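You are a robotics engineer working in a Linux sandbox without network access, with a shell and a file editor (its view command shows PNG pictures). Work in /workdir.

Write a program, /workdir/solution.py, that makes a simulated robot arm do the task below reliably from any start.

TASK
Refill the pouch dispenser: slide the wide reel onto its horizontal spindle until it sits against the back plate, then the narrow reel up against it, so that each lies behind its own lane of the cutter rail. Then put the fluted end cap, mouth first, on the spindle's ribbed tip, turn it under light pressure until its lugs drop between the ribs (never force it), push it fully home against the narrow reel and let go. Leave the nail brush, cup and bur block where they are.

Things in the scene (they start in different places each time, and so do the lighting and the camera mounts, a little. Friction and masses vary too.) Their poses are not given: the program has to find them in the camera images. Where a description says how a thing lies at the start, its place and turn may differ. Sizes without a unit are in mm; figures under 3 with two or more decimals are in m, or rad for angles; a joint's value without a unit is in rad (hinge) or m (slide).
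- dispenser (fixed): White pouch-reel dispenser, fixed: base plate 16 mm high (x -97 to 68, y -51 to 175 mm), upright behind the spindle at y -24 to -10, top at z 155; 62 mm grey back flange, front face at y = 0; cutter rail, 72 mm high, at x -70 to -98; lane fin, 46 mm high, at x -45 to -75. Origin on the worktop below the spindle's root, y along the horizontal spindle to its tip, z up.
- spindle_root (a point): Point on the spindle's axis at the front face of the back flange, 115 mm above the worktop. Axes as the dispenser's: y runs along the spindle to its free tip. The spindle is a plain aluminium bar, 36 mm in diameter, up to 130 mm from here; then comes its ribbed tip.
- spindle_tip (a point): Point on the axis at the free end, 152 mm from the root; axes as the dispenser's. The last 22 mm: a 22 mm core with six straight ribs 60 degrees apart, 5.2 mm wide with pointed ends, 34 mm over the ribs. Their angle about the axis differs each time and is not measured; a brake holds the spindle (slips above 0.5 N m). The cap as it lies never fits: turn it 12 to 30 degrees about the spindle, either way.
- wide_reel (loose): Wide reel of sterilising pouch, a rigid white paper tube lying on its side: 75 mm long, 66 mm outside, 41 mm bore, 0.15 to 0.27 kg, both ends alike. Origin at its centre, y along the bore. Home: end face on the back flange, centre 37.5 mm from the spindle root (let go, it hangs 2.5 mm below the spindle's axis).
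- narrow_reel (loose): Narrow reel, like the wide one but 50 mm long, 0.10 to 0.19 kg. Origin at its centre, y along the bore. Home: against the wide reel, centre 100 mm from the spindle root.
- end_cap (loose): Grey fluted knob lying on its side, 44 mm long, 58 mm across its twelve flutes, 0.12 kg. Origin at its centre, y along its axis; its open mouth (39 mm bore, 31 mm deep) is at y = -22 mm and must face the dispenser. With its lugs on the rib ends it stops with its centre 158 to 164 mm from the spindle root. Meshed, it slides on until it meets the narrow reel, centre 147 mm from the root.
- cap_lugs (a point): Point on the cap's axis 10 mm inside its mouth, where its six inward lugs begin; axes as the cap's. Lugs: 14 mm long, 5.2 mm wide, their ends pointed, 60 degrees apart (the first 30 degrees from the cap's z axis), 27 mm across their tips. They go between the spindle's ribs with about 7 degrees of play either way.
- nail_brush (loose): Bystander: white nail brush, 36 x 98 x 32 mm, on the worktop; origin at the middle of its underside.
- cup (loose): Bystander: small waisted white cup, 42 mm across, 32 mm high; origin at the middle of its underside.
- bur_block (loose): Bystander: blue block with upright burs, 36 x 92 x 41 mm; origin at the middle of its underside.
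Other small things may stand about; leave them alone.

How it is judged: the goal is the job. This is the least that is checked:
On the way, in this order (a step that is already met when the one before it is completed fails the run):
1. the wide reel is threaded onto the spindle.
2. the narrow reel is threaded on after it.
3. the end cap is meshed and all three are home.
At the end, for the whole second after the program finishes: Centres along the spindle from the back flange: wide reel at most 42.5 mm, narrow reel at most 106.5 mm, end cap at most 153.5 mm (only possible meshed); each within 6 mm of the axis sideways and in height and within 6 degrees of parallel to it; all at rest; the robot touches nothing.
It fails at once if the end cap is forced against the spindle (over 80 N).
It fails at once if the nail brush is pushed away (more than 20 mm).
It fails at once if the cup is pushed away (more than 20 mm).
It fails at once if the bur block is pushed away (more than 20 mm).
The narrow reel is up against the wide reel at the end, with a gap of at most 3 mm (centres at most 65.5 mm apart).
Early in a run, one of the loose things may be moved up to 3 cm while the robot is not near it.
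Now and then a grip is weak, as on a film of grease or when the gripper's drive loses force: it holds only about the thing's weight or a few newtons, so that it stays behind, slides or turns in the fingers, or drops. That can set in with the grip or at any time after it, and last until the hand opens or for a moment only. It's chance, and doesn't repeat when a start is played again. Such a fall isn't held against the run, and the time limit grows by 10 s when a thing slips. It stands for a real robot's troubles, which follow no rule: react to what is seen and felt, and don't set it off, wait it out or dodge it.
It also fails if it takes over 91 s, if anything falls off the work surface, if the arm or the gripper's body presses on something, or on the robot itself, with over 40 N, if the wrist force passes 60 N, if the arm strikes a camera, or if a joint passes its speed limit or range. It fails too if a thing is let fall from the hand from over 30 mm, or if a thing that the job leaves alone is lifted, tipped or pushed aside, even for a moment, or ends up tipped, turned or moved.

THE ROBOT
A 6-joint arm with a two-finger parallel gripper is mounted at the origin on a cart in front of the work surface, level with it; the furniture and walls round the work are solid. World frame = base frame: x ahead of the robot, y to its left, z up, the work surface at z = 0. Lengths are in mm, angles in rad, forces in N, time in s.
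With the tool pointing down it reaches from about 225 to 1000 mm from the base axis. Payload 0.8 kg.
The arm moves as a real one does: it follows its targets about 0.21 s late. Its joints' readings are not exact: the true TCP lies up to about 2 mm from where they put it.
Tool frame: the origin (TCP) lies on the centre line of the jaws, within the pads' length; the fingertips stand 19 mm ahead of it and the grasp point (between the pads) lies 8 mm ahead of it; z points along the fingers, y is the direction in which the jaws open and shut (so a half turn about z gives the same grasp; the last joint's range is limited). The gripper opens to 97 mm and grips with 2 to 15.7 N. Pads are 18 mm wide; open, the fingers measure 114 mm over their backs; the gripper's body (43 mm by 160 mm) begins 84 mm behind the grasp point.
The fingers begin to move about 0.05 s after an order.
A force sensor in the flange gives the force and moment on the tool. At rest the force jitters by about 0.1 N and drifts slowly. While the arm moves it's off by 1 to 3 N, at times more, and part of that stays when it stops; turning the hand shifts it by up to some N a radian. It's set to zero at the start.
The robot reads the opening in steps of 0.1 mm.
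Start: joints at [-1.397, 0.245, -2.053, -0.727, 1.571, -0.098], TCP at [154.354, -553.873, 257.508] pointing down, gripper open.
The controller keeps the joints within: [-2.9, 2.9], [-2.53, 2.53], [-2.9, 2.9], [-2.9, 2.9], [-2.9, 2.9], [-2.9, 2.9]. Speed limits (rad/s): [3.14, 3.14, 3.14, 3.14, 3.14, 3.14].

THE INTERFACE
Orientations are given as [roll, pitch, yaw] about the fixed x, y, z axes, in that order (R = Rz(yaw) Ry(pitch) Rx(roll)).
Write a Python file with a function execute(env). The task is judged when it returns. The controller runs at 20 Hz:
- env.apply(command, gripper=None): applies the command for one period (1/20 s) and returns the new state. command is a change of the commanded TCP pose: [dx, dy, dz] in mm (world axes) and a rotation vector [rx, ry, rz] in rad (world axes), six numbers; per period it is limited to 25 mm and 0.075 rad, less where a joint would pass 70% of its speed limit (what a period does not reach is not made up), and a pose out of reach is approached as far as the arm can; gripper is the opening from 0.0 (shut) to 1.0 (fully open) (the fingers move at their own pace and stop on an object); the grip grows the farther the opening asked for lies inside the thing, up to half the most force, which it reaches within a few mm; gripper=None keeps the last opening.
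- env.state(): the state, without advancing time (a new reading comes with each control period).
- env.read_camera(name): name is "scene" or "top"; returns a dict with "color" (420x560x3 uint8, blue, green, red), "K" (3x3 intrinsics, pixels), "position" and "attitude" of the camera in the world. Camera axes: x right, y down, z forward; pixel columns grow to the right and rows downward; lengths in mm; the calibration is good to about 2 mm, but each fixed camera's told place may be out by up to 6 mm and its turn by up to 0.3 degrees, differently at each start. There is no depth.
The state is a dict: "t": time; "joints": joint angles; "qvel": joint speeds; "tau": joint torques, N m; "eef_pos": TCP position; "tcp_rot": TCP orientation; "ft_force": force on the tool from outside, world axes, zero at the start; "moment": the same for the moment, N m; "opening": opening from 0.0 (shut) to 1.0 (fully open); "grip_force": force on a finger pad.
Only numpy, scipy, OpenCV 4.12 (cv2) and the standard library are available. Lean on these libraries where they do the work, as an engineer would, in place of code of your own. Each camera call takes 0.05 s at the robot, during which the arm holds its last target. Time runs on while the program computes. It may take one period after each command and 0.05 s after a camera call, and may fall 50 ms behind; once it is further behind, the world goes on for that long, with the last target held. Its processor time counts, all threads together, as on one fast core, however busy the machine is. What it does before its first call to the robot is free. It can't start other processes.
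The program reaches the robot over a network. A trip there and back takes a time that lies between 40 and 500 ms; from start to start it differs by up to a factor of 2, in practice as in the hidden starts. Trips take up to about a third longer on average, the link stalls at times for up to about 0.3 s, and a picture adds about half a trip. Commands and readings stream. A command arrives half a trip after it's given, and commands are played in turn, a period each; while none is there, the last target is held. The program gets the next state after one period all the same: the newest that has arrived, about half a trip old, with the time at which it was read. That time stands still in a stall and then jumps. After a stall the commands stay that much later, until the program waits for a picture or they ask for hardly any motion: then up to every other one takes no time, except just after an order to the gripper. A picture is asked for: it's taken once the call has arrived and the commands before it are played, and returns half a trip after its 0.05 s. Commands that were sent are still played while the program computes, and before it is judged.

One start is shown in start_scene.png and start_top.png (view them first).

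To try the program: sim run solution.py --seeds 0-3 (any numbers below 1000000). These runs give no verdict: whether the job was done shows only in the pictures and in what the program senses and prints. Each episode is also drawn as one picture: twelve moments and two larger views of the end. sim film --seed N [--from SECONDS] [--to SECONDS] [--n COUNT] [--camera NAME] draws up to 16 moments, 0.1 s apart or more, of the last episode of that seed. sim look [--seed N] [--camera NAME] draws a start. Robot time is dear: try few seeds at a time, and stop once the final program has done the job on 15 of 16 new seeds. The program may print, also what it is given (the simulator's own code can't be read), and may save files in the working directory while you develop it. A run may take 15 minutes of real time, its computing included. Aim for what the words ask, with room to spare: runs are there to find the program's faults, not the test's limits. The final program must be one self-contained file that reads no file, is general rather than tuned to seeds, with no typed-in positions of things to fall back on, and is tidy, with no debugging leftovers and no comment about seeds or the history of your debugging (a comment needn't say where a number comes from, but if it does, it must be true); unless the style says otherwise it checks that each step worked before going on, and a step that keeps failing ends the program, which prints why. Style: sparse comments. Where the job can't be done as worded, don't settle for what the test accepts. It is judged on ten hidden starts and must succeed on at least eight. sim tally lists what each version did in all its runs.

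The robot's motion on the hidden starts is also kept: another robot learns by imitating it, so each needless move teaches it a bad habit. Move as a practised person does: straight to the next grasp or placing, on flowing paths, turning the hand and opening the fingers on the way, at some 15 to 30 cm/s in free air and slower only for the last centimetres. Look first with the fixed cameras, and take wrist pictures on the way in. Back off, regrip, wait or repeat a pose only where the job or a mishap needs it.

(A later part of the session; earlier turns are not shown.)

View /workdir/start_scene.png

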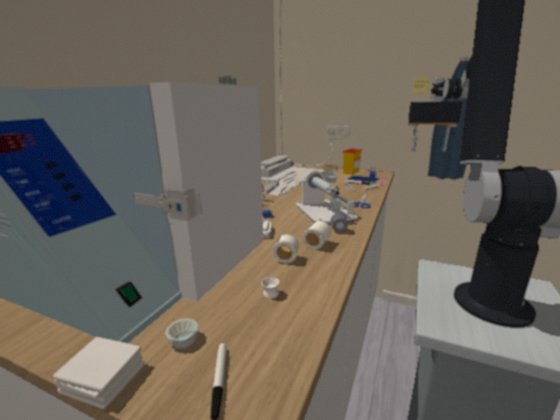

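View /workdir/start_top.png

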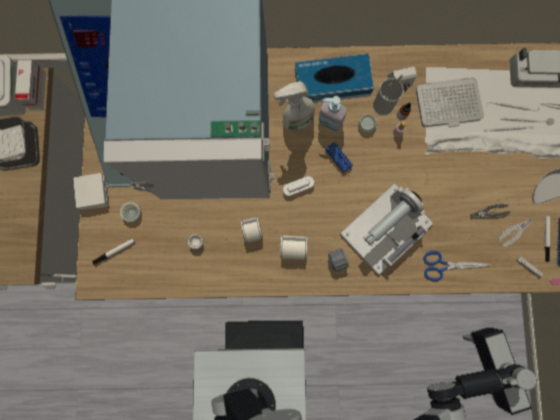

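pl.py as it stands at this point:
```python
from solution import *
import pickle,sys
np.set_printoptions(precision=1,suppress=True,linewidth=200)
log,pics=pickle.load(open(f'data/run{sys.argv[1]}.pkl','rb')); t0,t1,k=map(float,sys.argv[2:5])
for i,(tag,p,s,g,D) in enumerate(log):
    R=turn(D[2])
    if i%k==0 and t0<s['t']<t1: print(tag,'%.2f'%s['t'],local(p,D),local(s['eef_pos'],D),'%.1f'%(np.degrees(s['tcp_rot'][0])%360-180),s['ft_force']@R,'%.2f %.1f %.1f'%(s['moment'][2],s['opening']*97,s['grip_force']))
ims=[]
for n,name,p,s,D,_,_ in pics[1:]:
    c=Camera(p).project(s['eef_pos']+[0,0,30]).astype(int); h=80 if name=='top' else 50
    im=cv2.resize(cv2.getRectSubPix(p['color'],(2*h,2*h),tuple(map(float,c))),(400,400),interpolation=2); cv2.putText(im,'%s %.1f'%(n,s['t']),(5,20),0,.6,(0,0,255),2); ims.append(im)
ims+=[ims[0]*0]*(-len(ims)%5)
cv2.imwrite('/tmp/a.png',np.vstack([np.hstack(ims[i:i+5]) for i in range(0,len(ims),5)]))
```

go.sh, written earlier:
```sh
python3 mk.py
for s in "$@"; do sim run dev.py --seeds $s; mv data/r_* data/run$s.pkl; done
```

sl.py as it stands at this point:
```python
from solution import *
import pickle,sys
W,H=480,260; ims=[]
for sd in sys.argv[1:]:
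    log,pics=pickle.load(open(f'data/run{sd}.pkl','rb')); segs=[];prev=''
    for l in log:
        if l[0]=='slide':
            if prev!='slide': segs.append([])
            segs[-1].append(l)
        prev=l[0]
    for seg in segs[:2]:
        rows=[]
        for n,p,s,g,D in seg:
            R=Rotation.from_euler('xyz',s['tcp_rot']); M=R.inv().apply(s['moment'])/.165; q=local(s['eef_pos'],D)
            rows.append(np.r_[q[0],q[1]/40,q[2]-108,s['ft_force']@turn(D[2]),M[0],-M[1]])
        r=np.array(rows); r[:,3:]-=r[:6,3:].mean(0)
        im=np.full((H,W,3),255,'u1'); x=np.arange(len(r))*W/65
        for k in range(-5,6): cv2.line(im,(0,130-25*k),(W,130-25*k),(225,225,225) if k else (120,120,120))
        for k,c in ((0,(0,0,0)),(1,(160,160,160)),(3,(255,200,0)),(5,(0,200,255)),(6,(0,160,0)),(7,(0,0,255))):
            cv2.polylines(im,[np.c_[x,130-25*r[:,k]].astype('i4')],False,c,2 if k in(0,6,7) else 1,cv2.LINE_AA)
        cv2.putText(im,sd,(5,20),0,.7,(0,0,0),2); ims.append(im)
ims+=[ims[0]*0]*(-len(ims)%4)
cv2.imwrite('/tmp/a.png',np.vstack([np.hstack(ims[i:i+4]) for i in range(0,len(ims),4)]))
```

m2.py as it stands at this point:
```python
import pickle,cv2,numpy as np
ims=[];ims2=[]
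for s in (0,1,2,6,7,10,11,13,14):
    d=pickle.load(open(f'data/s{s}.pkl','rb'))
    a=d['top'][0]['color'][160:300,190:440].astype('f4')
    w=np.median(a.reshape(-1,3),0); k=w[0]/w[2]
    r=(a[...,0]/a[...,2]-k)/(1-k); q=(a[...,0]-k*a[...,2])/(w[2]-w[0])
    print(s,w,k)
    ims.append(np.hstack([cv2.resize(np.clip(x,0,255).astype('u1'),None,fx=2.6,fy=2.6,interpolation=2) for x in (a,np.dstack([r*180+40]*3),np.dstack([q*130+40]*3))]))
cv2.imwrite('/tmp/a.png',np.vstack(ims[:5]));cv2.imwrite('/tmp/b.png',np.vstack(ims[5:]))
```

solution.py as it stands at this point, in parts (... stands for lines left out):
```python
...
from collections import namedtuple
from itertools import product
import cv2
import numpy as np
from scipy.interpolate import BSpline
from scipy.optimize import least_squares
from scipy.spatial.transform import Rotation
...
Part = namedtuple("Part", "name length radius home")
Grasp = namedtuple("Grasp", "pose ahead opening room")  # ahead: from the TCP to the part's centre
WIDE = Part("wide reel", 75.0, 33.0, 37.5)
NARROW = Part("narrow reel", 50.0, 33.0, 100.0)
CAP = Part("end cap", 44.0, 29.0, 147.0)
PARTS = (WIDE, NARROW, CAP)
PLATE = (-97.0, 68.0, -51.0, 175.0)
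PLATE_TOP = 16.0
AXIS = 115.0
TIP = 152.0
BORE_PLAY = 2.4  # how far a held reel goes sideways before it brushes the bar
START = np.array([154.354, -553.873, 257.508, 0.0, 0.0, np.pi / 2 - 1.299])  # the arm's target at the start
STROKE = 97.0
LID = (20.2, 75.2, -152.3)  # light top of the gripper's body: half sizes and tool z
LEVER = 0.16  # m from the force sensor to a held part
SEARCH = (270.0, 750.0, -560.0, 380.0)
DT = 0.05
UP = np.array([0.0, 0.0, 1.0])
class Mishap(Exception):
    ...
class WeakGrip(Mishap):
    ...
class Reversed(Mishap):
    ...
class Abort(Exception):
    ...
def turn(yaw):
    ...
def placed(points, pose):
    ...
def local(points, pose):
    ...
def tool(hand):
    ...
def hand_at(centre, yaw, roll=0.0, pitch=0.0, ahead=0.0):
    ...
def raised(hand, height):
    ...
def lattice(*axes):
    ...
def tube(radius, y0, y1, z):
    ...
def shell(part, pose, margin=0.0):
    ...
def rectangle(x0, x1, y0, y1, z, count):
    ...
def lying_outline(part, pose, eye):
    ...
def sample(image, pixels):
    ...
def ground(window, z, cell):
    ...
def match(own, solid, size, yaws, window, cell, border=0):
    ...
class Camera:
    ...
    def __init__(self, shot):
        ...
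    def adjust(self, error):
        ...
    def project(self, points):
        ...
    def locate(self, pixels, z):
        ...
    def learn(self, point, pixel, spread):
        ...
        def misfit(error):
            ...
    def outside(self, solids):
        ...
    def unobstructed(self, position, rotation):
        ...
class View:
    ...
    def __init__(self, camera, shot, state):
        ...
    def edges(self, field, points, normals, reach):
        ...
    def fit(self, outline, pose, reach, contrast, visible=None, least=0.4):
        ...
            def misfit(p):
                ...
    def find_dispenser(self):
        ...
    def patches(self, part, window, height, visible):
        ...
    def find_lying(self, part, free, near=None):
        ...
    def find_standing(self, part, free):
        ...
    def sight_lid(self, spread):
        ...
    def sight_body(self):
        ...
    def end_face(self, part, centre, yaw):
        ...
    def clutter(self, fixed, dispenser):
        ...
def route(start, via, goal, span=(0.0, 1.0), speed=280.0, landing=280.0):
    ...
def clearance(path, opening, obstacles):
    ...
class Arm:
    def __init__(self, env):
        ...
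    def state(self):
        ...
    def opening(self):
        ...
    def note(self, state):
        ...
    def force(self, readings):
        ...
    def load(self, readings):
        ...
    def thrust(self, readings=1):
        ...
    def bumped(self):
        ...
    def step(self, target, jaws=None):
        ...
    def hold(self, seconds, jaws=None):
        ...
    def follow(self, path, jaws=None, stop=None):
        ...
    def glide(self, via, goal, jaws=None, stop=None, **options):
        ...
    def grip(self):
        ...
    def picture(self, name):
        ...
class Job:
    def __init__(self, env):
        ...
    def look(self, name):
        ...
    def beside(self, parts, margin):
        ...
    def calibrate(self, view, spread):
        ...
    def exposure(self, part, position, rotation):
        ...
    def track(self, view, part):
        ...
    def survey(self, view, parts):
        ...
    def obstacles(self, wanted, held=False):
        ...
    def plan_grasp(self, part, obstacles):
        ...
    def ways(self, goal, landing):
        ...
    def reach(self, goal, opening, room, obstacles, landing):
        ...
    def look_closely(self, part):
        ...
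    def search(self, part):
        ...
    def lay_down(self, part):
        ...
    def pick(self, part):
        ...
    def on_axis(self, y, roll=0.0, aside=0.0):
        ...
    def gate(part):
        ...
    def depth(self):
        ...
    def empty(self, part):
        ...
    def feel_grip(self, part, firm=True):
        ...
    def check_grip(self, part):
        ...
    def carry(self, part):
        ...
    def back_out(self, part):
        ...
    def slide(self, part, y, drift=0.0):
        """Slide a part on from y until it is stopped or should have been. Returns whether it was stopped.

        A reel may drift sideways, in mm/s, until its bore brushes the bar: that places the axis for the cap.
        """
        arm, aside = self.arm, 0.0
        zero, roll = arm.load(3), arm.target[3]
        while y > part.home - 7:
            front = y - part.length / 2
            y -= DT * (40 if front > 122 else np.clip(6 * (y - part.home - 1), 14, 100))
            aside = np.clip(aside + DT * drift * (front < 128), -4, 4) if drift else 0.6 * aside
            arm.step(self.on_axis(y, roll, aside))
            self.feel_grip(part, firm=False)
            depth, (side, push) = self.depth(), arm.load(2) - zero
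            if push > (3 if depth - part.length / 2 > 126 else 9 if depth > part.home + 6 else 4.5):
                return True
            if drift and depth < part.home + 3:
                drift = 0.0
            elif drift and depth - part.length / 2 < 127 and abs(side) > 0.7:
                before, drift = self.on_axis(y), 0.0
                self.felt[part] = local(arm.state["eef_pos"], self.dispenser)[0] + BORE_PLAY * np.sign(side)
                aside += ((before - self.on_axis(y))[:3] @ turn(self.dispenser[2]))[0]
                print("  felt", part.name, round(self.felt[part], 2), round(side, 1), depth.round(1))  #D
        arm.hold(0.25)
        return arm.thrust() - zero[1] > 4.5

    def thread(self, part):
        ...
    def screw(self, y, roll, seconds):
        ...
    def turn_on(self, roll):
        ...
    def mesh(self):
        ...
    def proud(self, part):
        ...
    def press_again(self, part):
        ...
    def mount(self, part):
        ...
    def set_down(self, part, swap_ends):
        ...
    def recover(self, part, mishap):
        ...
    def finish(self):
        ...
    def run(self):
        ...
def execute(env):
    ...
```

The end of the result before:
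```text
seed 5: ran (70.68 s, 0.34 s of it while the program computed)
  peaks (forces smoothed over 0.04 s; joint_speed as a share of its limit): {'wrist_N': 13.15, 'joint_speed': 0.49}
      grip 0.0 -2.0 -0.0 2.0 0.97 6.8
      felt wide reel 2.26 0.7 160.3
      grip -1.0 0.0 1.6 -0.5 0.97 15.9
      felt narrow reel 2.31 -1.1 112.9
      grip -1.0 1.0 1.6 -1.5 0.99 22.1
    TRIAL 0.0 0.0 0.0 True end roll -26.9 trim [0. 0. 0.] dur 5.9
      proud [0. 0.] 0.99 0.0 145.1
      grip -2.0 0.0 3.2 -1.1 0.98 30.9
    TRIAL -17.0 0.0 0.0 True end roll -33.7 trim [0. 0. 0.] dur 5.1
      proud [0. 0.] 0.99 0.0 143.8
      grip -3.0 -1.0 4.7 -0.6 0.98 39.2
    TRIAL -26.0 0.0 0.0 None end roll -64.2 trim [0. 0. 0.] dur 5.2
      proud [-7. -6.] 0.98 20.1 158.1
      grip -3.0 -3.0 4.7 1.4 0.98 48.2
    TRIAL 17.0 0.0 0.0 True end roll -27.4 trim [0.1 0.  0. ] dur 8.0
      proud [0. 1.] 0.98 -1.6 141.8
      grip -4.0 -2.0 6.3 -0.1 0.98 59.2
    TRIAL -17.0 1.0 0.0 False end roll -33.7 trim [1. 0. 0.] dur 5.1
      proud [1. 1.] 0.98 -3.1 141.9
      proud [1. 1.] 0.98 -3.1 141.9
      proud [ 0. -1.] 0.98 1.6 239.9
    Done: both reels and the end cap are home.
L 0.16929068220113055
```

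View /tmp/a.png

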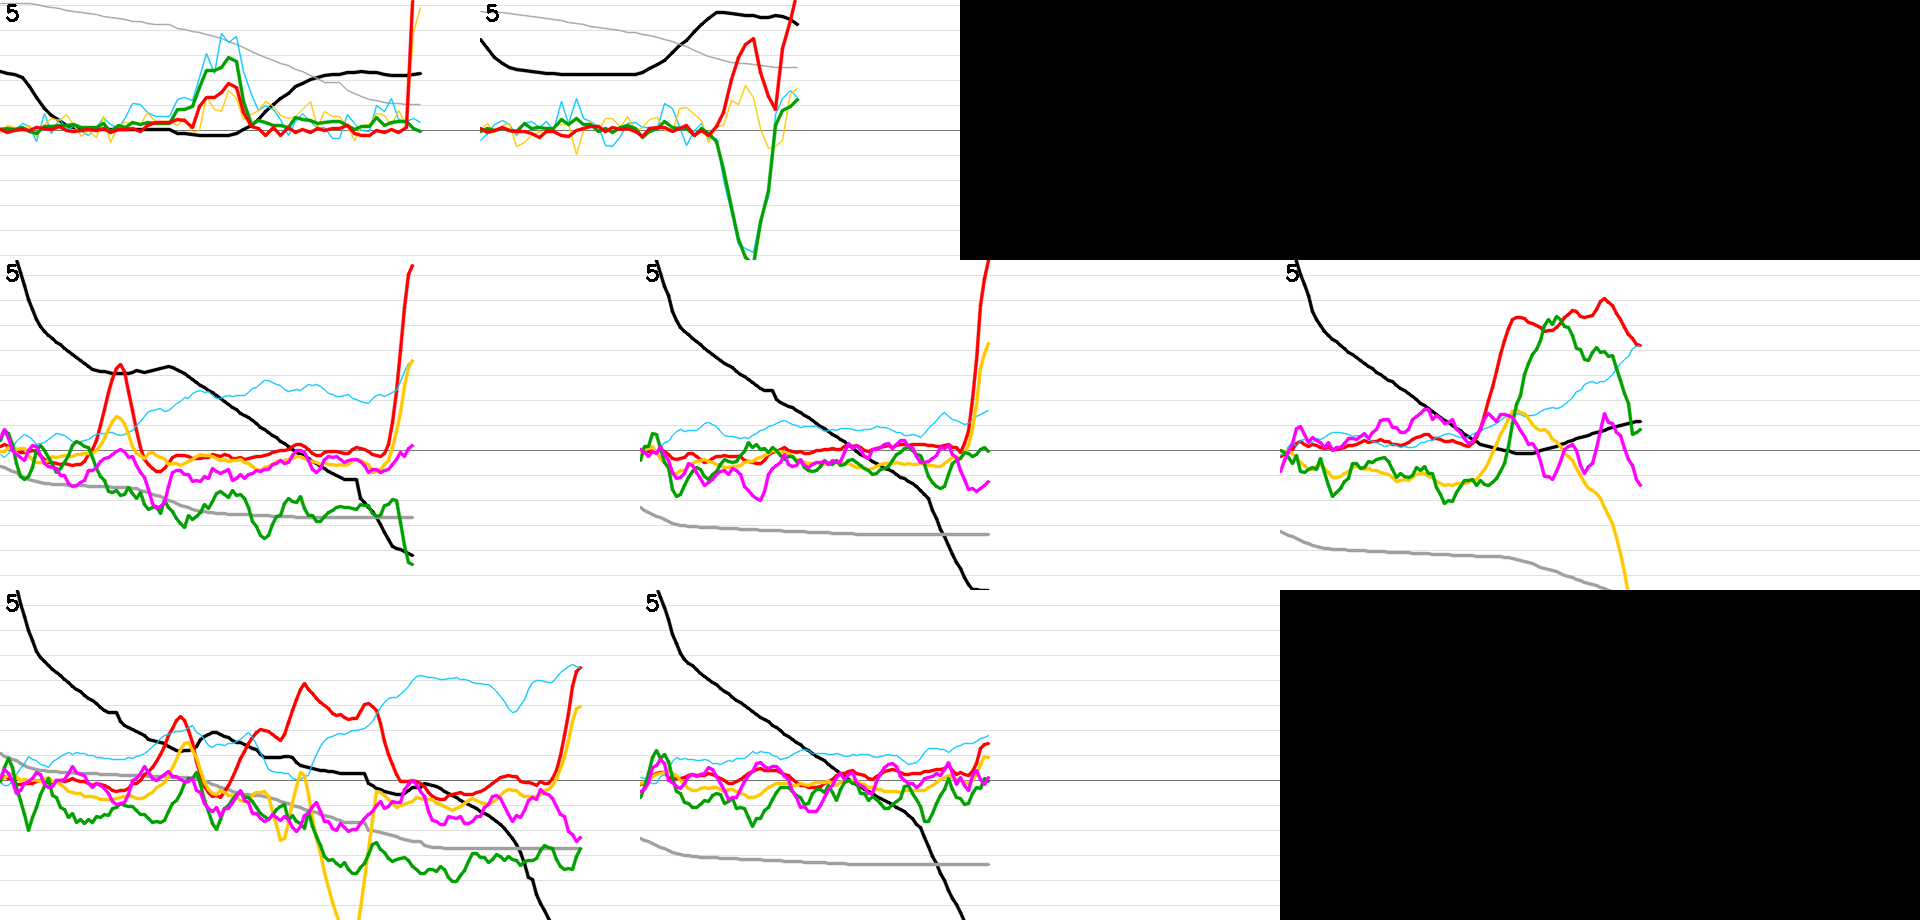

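```bash
cd /workdir && cat /tmp/h.py - <<'E' | python3 -
rep("        arm, aside = self.arm, 0.0\n","        arm, aside, most = self.arm, 0.0, BORE_PLAY + (0.8 if self.felt else 1.8)\n")
rep("(front < 128), -4, 4)","(front < 128), -most, most)")
rep("else 9 if depth > part.home + 6 else 4.5):","else 9 if depth > part.home + 6 else 4.5 + abs(side) / 2):")
E
bash go.sh 20 21 22 23 | grep -v "find\|lid"; python3 tm.py 20 21 22 23; cp /tmp/a.png /tmp/b.png; python3 sl.py 20 21 22 23; python3 -c "
import cv2,numpy as np
cv2.imwrite('/tmp/a.png',np.vstack([cv2.imread('/tmp/a.png'),cv2.imread('/tmp/b.png')]))"
```

View /tmp/a.png

```text
seed 20: ran (41.48 s, 0.28 s of it while the program computed)
  peaks (forces smoothed over 0.04 s; joint_speed as a share of its limit): {'wrist_N': 12.2, 'joint_speed': 0.39}
      grip -1.0 1.0 1.5 -1.5 0.99 7.2
      felt wide reel 1.91 0.8 149.7
      grip 0.0 0.0 -0.0 0.0 0.99 16.0
      grip -1.0 -9.0 1.5 8.5 0.99 18.1
    Trying the narrow reel again: it has shifted in the fingers.
      grip -1.0 1.0 1.5 -1.5 0.99 24.6
      felt narrow reel 1.55 -1.3 113.4
      grip 0.0 -1.0 -0.0 1.0 0.99 32.6
      proud [2. 0.] 0.99 -3.0 143.8
      proud [ 3. -1.] 0.99 -3.3 239.8
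    Done: both reels and the end cap are home.
seed 21: ran (32.17 s, 0.29 s of it while the program computed)
  peaks (forces smoothed over 0.04 s; joint_speed as a share of its limit): {'wrist_N': 13.69, 'joint_speed': 0.42}
      grip 0.0 1.0 -0.0 -1.0 0.99 6.5
      felt wide reel 0.93 0.7 117.4
      grip 0.0 -1.0 -0.0 1.0 0.99 15.1
      felt narrow reel 1.13 -1.0 106.7
      grip 1.0 -2.0 -1.3 2.5 0.97 23.5
      proud [1. 0.] 0.99 -1.1 143.5
      proud [1. 0.] 0.98 -1.1 239.9
    Done: both reels and the end cap are home.
seed 22: ran (32.95 s, 0.29 s of it while the program computed)
  peaks (forces smoothed over 0.04 s; joint_speed as a share of its limit): {'wrist_N': 14.36, 'joint_speed': 0.5}
      grip 0.0 1.0 -0.0 -1.0 0.98 7.0
      felt wide reel 0.09 0.8 97.5
      grip 0.0 0.0 -0.0 0.0 0.98 17.0
      felt narrow reel 0.21 -1.6 108.3
      grip -2.0 -3.0 2.9 2.0 0.98 23.5
      proud [ 0. -1.] 0.98 1.0 148.3
      proud [ 0. -2.] 0.98 1.9 239.4
    Done: both reels and the end cap are home.
seed 23: ran (32.88 s, 0.28 s of it while the program computed)
  peaks (forces smoothed over 0.04 s; joint_speed as a share of its limit): {'wrist_N': 13.78, 'joint_speed': 0.55}
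      grip 0.0 -1.0 -0.0 1.0 0.99 6.1
      felt wide reel 0.82 1.2 111.8
      grip 2.0 -1.0 -3.0 2.0 0.98 15.4
      felt narrow reel 1.02 -0.8 109.0
      grip 0.0 -1.0 -0.0 1.0 0.99 22.6
      proud [2. 0.] 0.99 -2.7 144.1
      proud [ 4. -1.] 0.94 -3.3 240.0
    Done: both reels and the end cap are home.
L 0.16929068220113055
```

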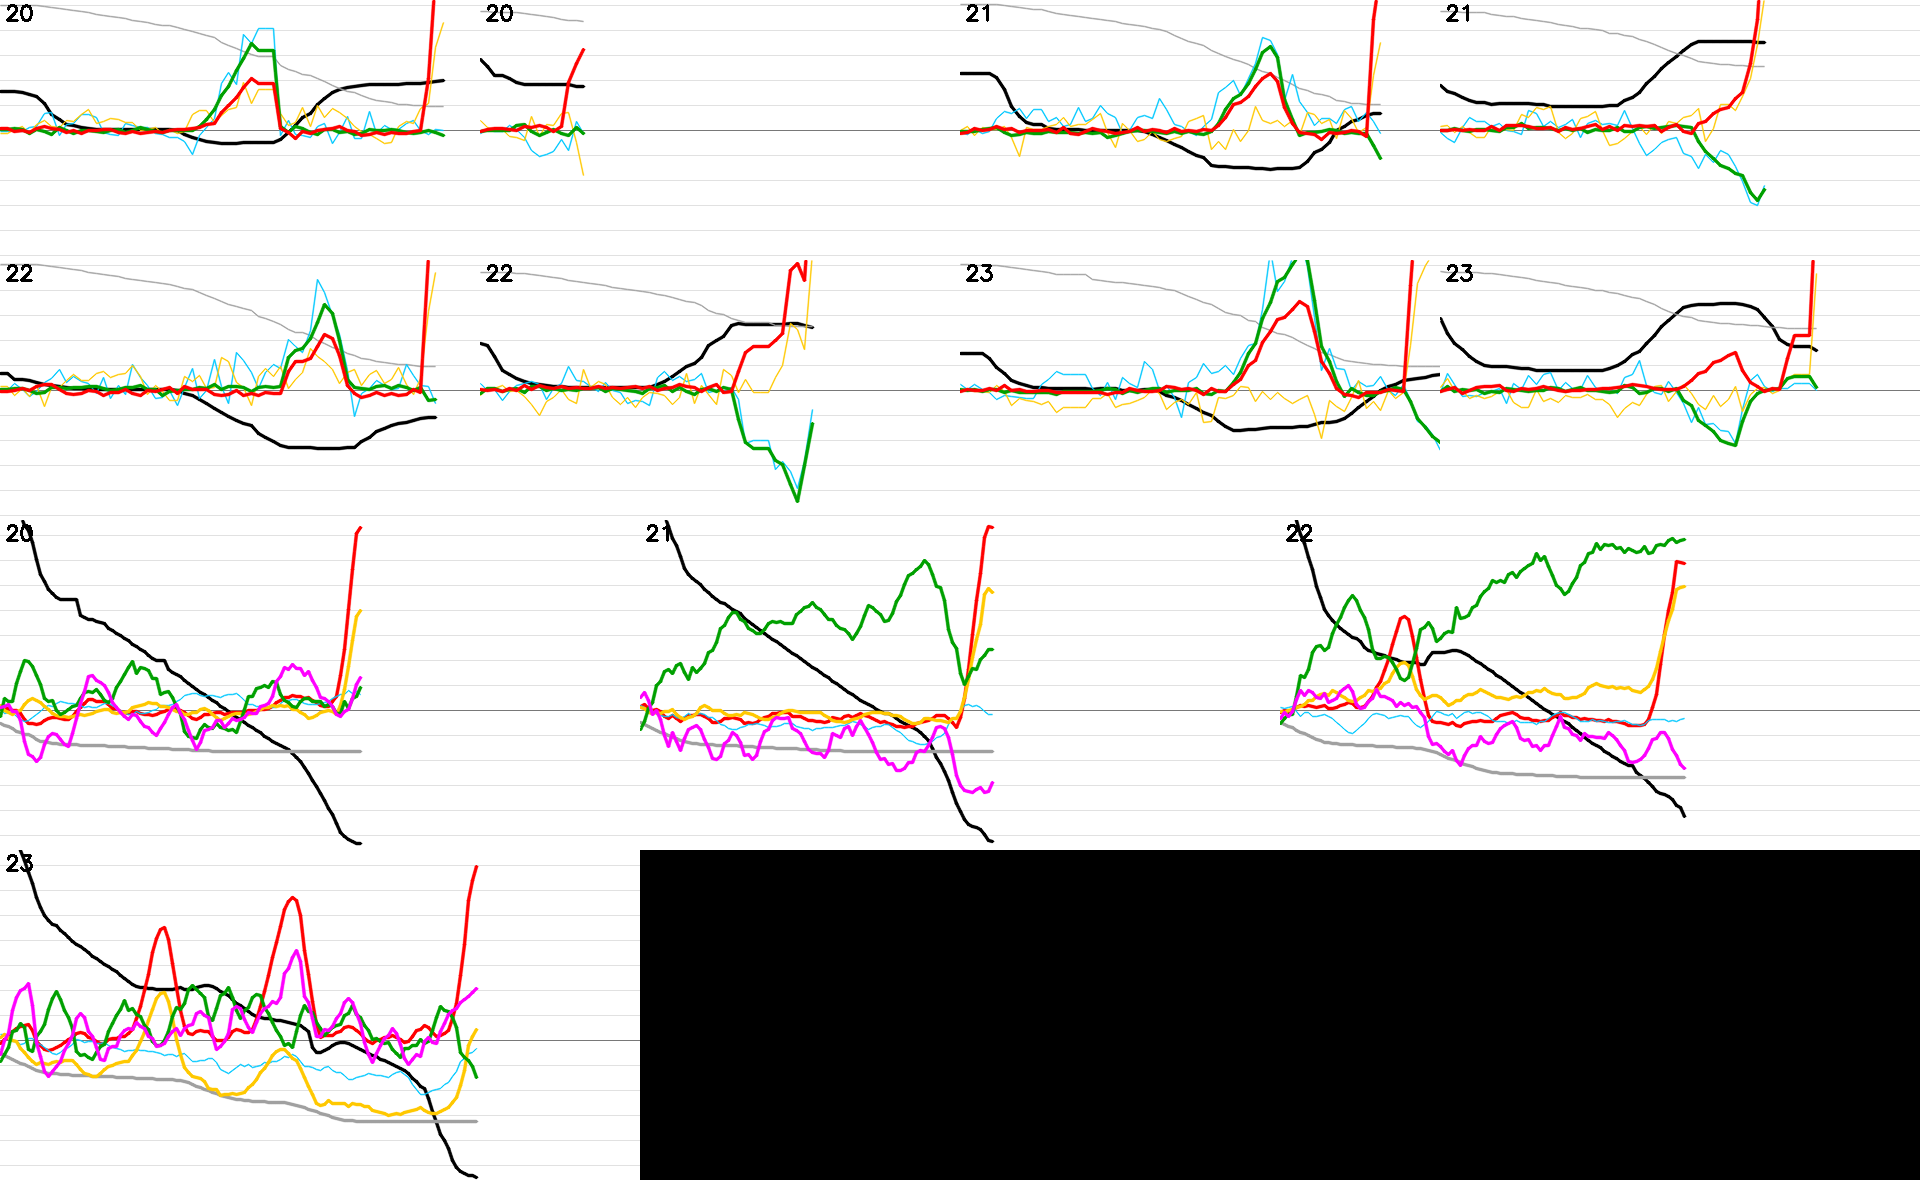

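```bash
cd /workdir && python3 pl.py 20 14.5 25 2 | cut -c1-120 | head -60
```

View /tmp/a.png

```text
carry 14.51 [  5.6 260.5 106.6] [  5.1 262.1  56.1] -0.5 [ 4.5 -2.2 -1. ] -0.07 66.1 7.8
carry 14.59 [  5.4 257.9 116.4] [  5.1 262.3  67.3] -0.4 [ 3.5 -2.8 -2. ] -0.08 66.1 7.8
carry 14.71 [  4.7 250.3 122.6] [  4.7 263.7  80.2] -0.6 [ 3.4 -2.3 -0. ] -0.07 66.1 7.8
carry 14.82 [  3.9 240.2 122.3] [  4.1 266.   91.5] -0.8 [ 1.8 -0.  -0.6] -0.04 66.1 7.8
carry 14.93 [  3.1 230.4 119.7] [  4.1 265.9 101.1] -0.8 [ 1.7 -0.9 -2.5] -0.03 66.1 7.8
carry 15.02 [  2.6 220.6 117. ] [  5.  262.6 109.1] -0.7 [ 1.5 -0.4 -1.3] -0.01 66.1 7.8
carry 15.11 [  2.2 210.9 114.4] [  5.9 256.6 114. ] -0.6 [ 0.2  0.4 -1.7] -0.03 66.1 7.8
carry 15.22 [  2.  202.9 112.3] [  5.9 247.1 117.1] -0.3 [-0.2 -0.4 -0.8] -0.01 66.1 7.8
carry 15.30 [  1.9 191.  109.1] [  5.7 238.8 118.2] -0.2 [ 0.7  0.9 -1.7] -0.02 66.1 7.8
carry 15.42 [  1.9 187.  108. ] [  5.3 227.6 116.2] -0.1 [ 0.6  0.  -0.3] -0.02 66.1 7.8
carry 15.47 [  1.9 187.  108. ] [  5.1 222.3 114.8] -0.1 [-0.5  1.2 -0.7] 0.01 66.1 7.8
carry 15.61 [  1.9 187.  108. ] [  4.8 209.5 111.5] -0.1 [-2.   1.  -1.1] -0.02 66.1 7.8
slide 15.98 [  1.9 185.  108. ] [  2.8 189.6 108. ] -0.0 [-1.6  0.2 -0.8] -0.00 66.1 7.8
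slide 16.11 [  1.9 181.  108. ] [  2.2 188.2 108. ] -0.0 [-1.5  1.  -1.1] -0.00 66.1 7.8
slide 16.16 [  1.9 177.  108. ] [  2.  187.9 108. ] -0.0 [-1.3  1.  -1.4] -0.01 66.1 7.8
slide 16.29 [  1.9 173.  108. ] [  1.8 186.4 107.9] -0.0 [-1.7  1.  -1.5] -0.02 66.1 7.8
slide 16.41 [  1.9 169.  108. ] [  1.8 183.  108. ] -0.0 [-2.5  0.3 -1.4] -0.01 66.2 7.9
slide 16.49 [  1.9 165.  108. ] [  1.8 179.9 108. ] -0.0 [-2.3  0.6 -0.9] -0.01 66.2 7.8
slide 16.60 [  1.9 161.  108. ] [  1.8 175.8 107.9] -0.0 [-2.3  2.4 -0.4] 0.01 66.2 7.9
slide 16.71 [  1.9 157.  108. ] [  1.7 173.2 106.8] -0.0 [-1.6  4.6 -3. ] 0.02 66.2 7.9
thread 16.82 [  1.9 157.  108. ] [  1.9 168.  107.4] -0.0 [-2.1  1.  -0.1] -0.00 66.2 7.9
back_out 16.87 [  1.9 158.2 108. ] [  2.1 164.7 108.3] 0.0 [-2.4  0.2 -1.5] 0.00 66.2 7.9
back_out 17.02 [  1.9 161.9 108. ] [  2.1 158.8 108.6] 0.0 [-1.6  1.9  0.8] 0.01 66.2 7.8
back_out 17.09 [  1.9 168.1 108. ] [  2.1 157.9 108.5] 0.0 [-1.6  2.9  0.6] -0.01 66.2 7.8
back_out 17.18 [  1.9 175.9 108. ] [  2.1 157.7 108.4] 0.0 [-1.3  2.2  1.1] 0.01 66.2 7.8
back_out 17.29 [  1.9 182.1 108. ] [  2.1 157.7 108.4] 0.0 [-1.6  2.1  1. ] -0.01 66.2 7.8
back_out 17.41 [  1.9 185.8 108. ] [  1.7 159.6 108. ] 0.1 [ 0.2 -2.   4.1] -0.00 66.2 7.8
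back_out 17.52 [  1.9 187.  108. ] [  0.4 166.9 107.2] 0.0 [-0.5 -1.8  2.7] 0.03 66.2 7.8
back_out 17.61 [  1.9 187.  108. ] [ -0.4 176.  105.7] -0.1 [-1.7 -0.3 -1.3] 0.01 66.2 7.9
back_out 17.69 [  1.9 187.  108. ] [ -0.2 181.9 105.5] -0.1 [-1.6  0.7 -1. ] -0.00 66.2 7.9
back_out 17.80 [  1.9 187.  108. ] [  0.6 185.1 106.6] -0.0 [-1.9  0.9 -1.1] 0.00 66.2 7.9
set_down 18.23 [  2.1 190.4 108. ] [  1.9 187.  107.9] 0.0 [-2.2  0.8 -1.2] 0.00 66.2 7.9
set_down 18.32 [  2.6 200.4 108. ] [  1.9 187.  107.9] 0.0 [-2.1  0.6 -1.3] 0.01 66.2 7.9
set_down 18.43 [  3.4 217.2 108. ] [  2.  187.3 108. ] 0.0 [-2.3  0.5 -1.1] 0.02 66.2 7.9
set_down 18.53 [  4.4 237.4 107.4] [  2.1 189.6 108. ] 0.0 [-1.8 -0.  -0.4] -0.01 66.2 7.9
set_down 18.60 [  4.4 237.4  87. ] [  2.3 193.7 108. ] 0.0 [-1.1  0.1 -1.4] 0.00 66.2 7.9
set_down 18.73 [  4.4 237.4  71.6] [  3.2 209.7 108. ] 0.0 [-2.6  0.7 -1.8] -0.01 66.2 7.9
set_down 18.83 [  4.4 237.4  60.4] [  4.  224.  106.2] 0.0 [-1.3  1.5 -1.7] 0.02 66.2 7.9
set_down 18.93 [  4.4 237.4  52.3] [  4.8 230.3 101.7] 0.2 [-1.5  0.6 -0.8] 0.01 66.2 7.9
set_down 19.03 [  4.4 237.4  45.6] [  5.  233.7  88.5] 0.2 [-2.1  0.7 -0.1] -0.00 66.2 7.9
set_down 19.10 [  4.4 237.4  38.9] [  5.  234.9  79.7] 0.2 [-2.   1.4 -0. ] -0.02 66.2 7.9
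set_down 19.23 [  4.4 237.4  32.7] [  4.9 235.9  65.9] 0.1 [-1.5  0.2 -1.8] -0.02 66.2 7.9
set_down 19.33 [  4.4 237.4  28.4] [  4.9 236.1  56.4] 0.1 [-2.   0.3 -0.5] 0.02 66.2 7.9
set_down 19.42 [  4.4 237.4  26.3] [  4.8 236.6  49.1] 0.1 [-2.1  1.4 -0.5] -0.00 66.2 7.9
set_down 19.53 [  4.4 237.4  26. ] [  4.6 237.6  39.5] 0.0 [-1.6  0.7 -0. ] -0.01 66.2 7.9
set_down 19.63 [  4.4 237.4  26. ] [  4.5 237.1  34.2] 0.0 [-2.4 -3.9  7.5] 0.00 66.2 7.8
set_down 19.73 [  4.4 237.4  26. ] [  4.5 236.9  31.1] 0.0 [-0.7 -3.6  6.4] -0.01 66.2 7.8
recover 19.83 [  4.4 237.4  26. ] [  4.5 237.2  29. ] 0.0 [-2.4  0.3 11.7] -0.02 66.2 7.8
recover 19.93 [  4.4 237.4  26. ] [  4.5 237.2  28.3] 0.0 [-2.1  0.7 11.9] 0.01 66.2 7.8
recover 20.03 [  4.4 237.4  26. ] [  4.4 237.7  27.5] 0.0 [-1.6  0.2  1.1] 0.02 68.6 0.0
look_closely 20.13 [  4.4 237.4  30.2] [  4.2 238.3  26.4] -0.0 [-2.   0.9  0.4] -0.01 81.0 0.0
look_closely 20.23 [  4.4 237.8  42.7] [  4.1 238.6  25.9] -0.1 [-2.   0.9  0.3] -0.01 90.2 0.0
look_closely 20.33 [  4.4 239.7  63.4] [  4.1 238.9  25.7] -0.1 [-1.8  1.2  1.1] -0.01 91.8 0.0
look_closely 20.43 [  4.4 246.3  88.6] [  3.7 240.2  25. ] -0.2 [-2.2  1.2 -0.2] -0.00 92.0 0.0
look_closely 20.54 [  4.4 264.1 107. ] [  3.7 240.2  31.7] -0.2 [-1.8  0.5 -0.6] 0.01 92.0 0.0
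look_closely 20.63 [  4.4 290.2 107.7] [  4.1 238.9  45. ] -0.2 [-2.   0.3 -1.5] -0.00 92.0 0.0
look_closely 20.73 [  4.4 310.9 106.2] [  4.5 239.1  64.2] -0.1 [-1.8 -0.7 -0.4] 0.00 92.0 0.0
look_closely 20.84 [  4.4 323.3 104.7] [  5.1 247.6  87. ] -0.0 [-2.7  0.6  1. ] -0.01 92.0 0.0
look_closely 20.93 [  4.4 327.4 104. ] [  5.4 261.4  98.7] 0.1 [-2.8 -1.1  0.8] 0.00 92.0 0.0
look_closely 20.99 [  4.4 327.4 104. ] [  5.3 276.1 102.4] 0.0 [-2.4 -0.3  0.2] -0.01 92.0 0.0
```

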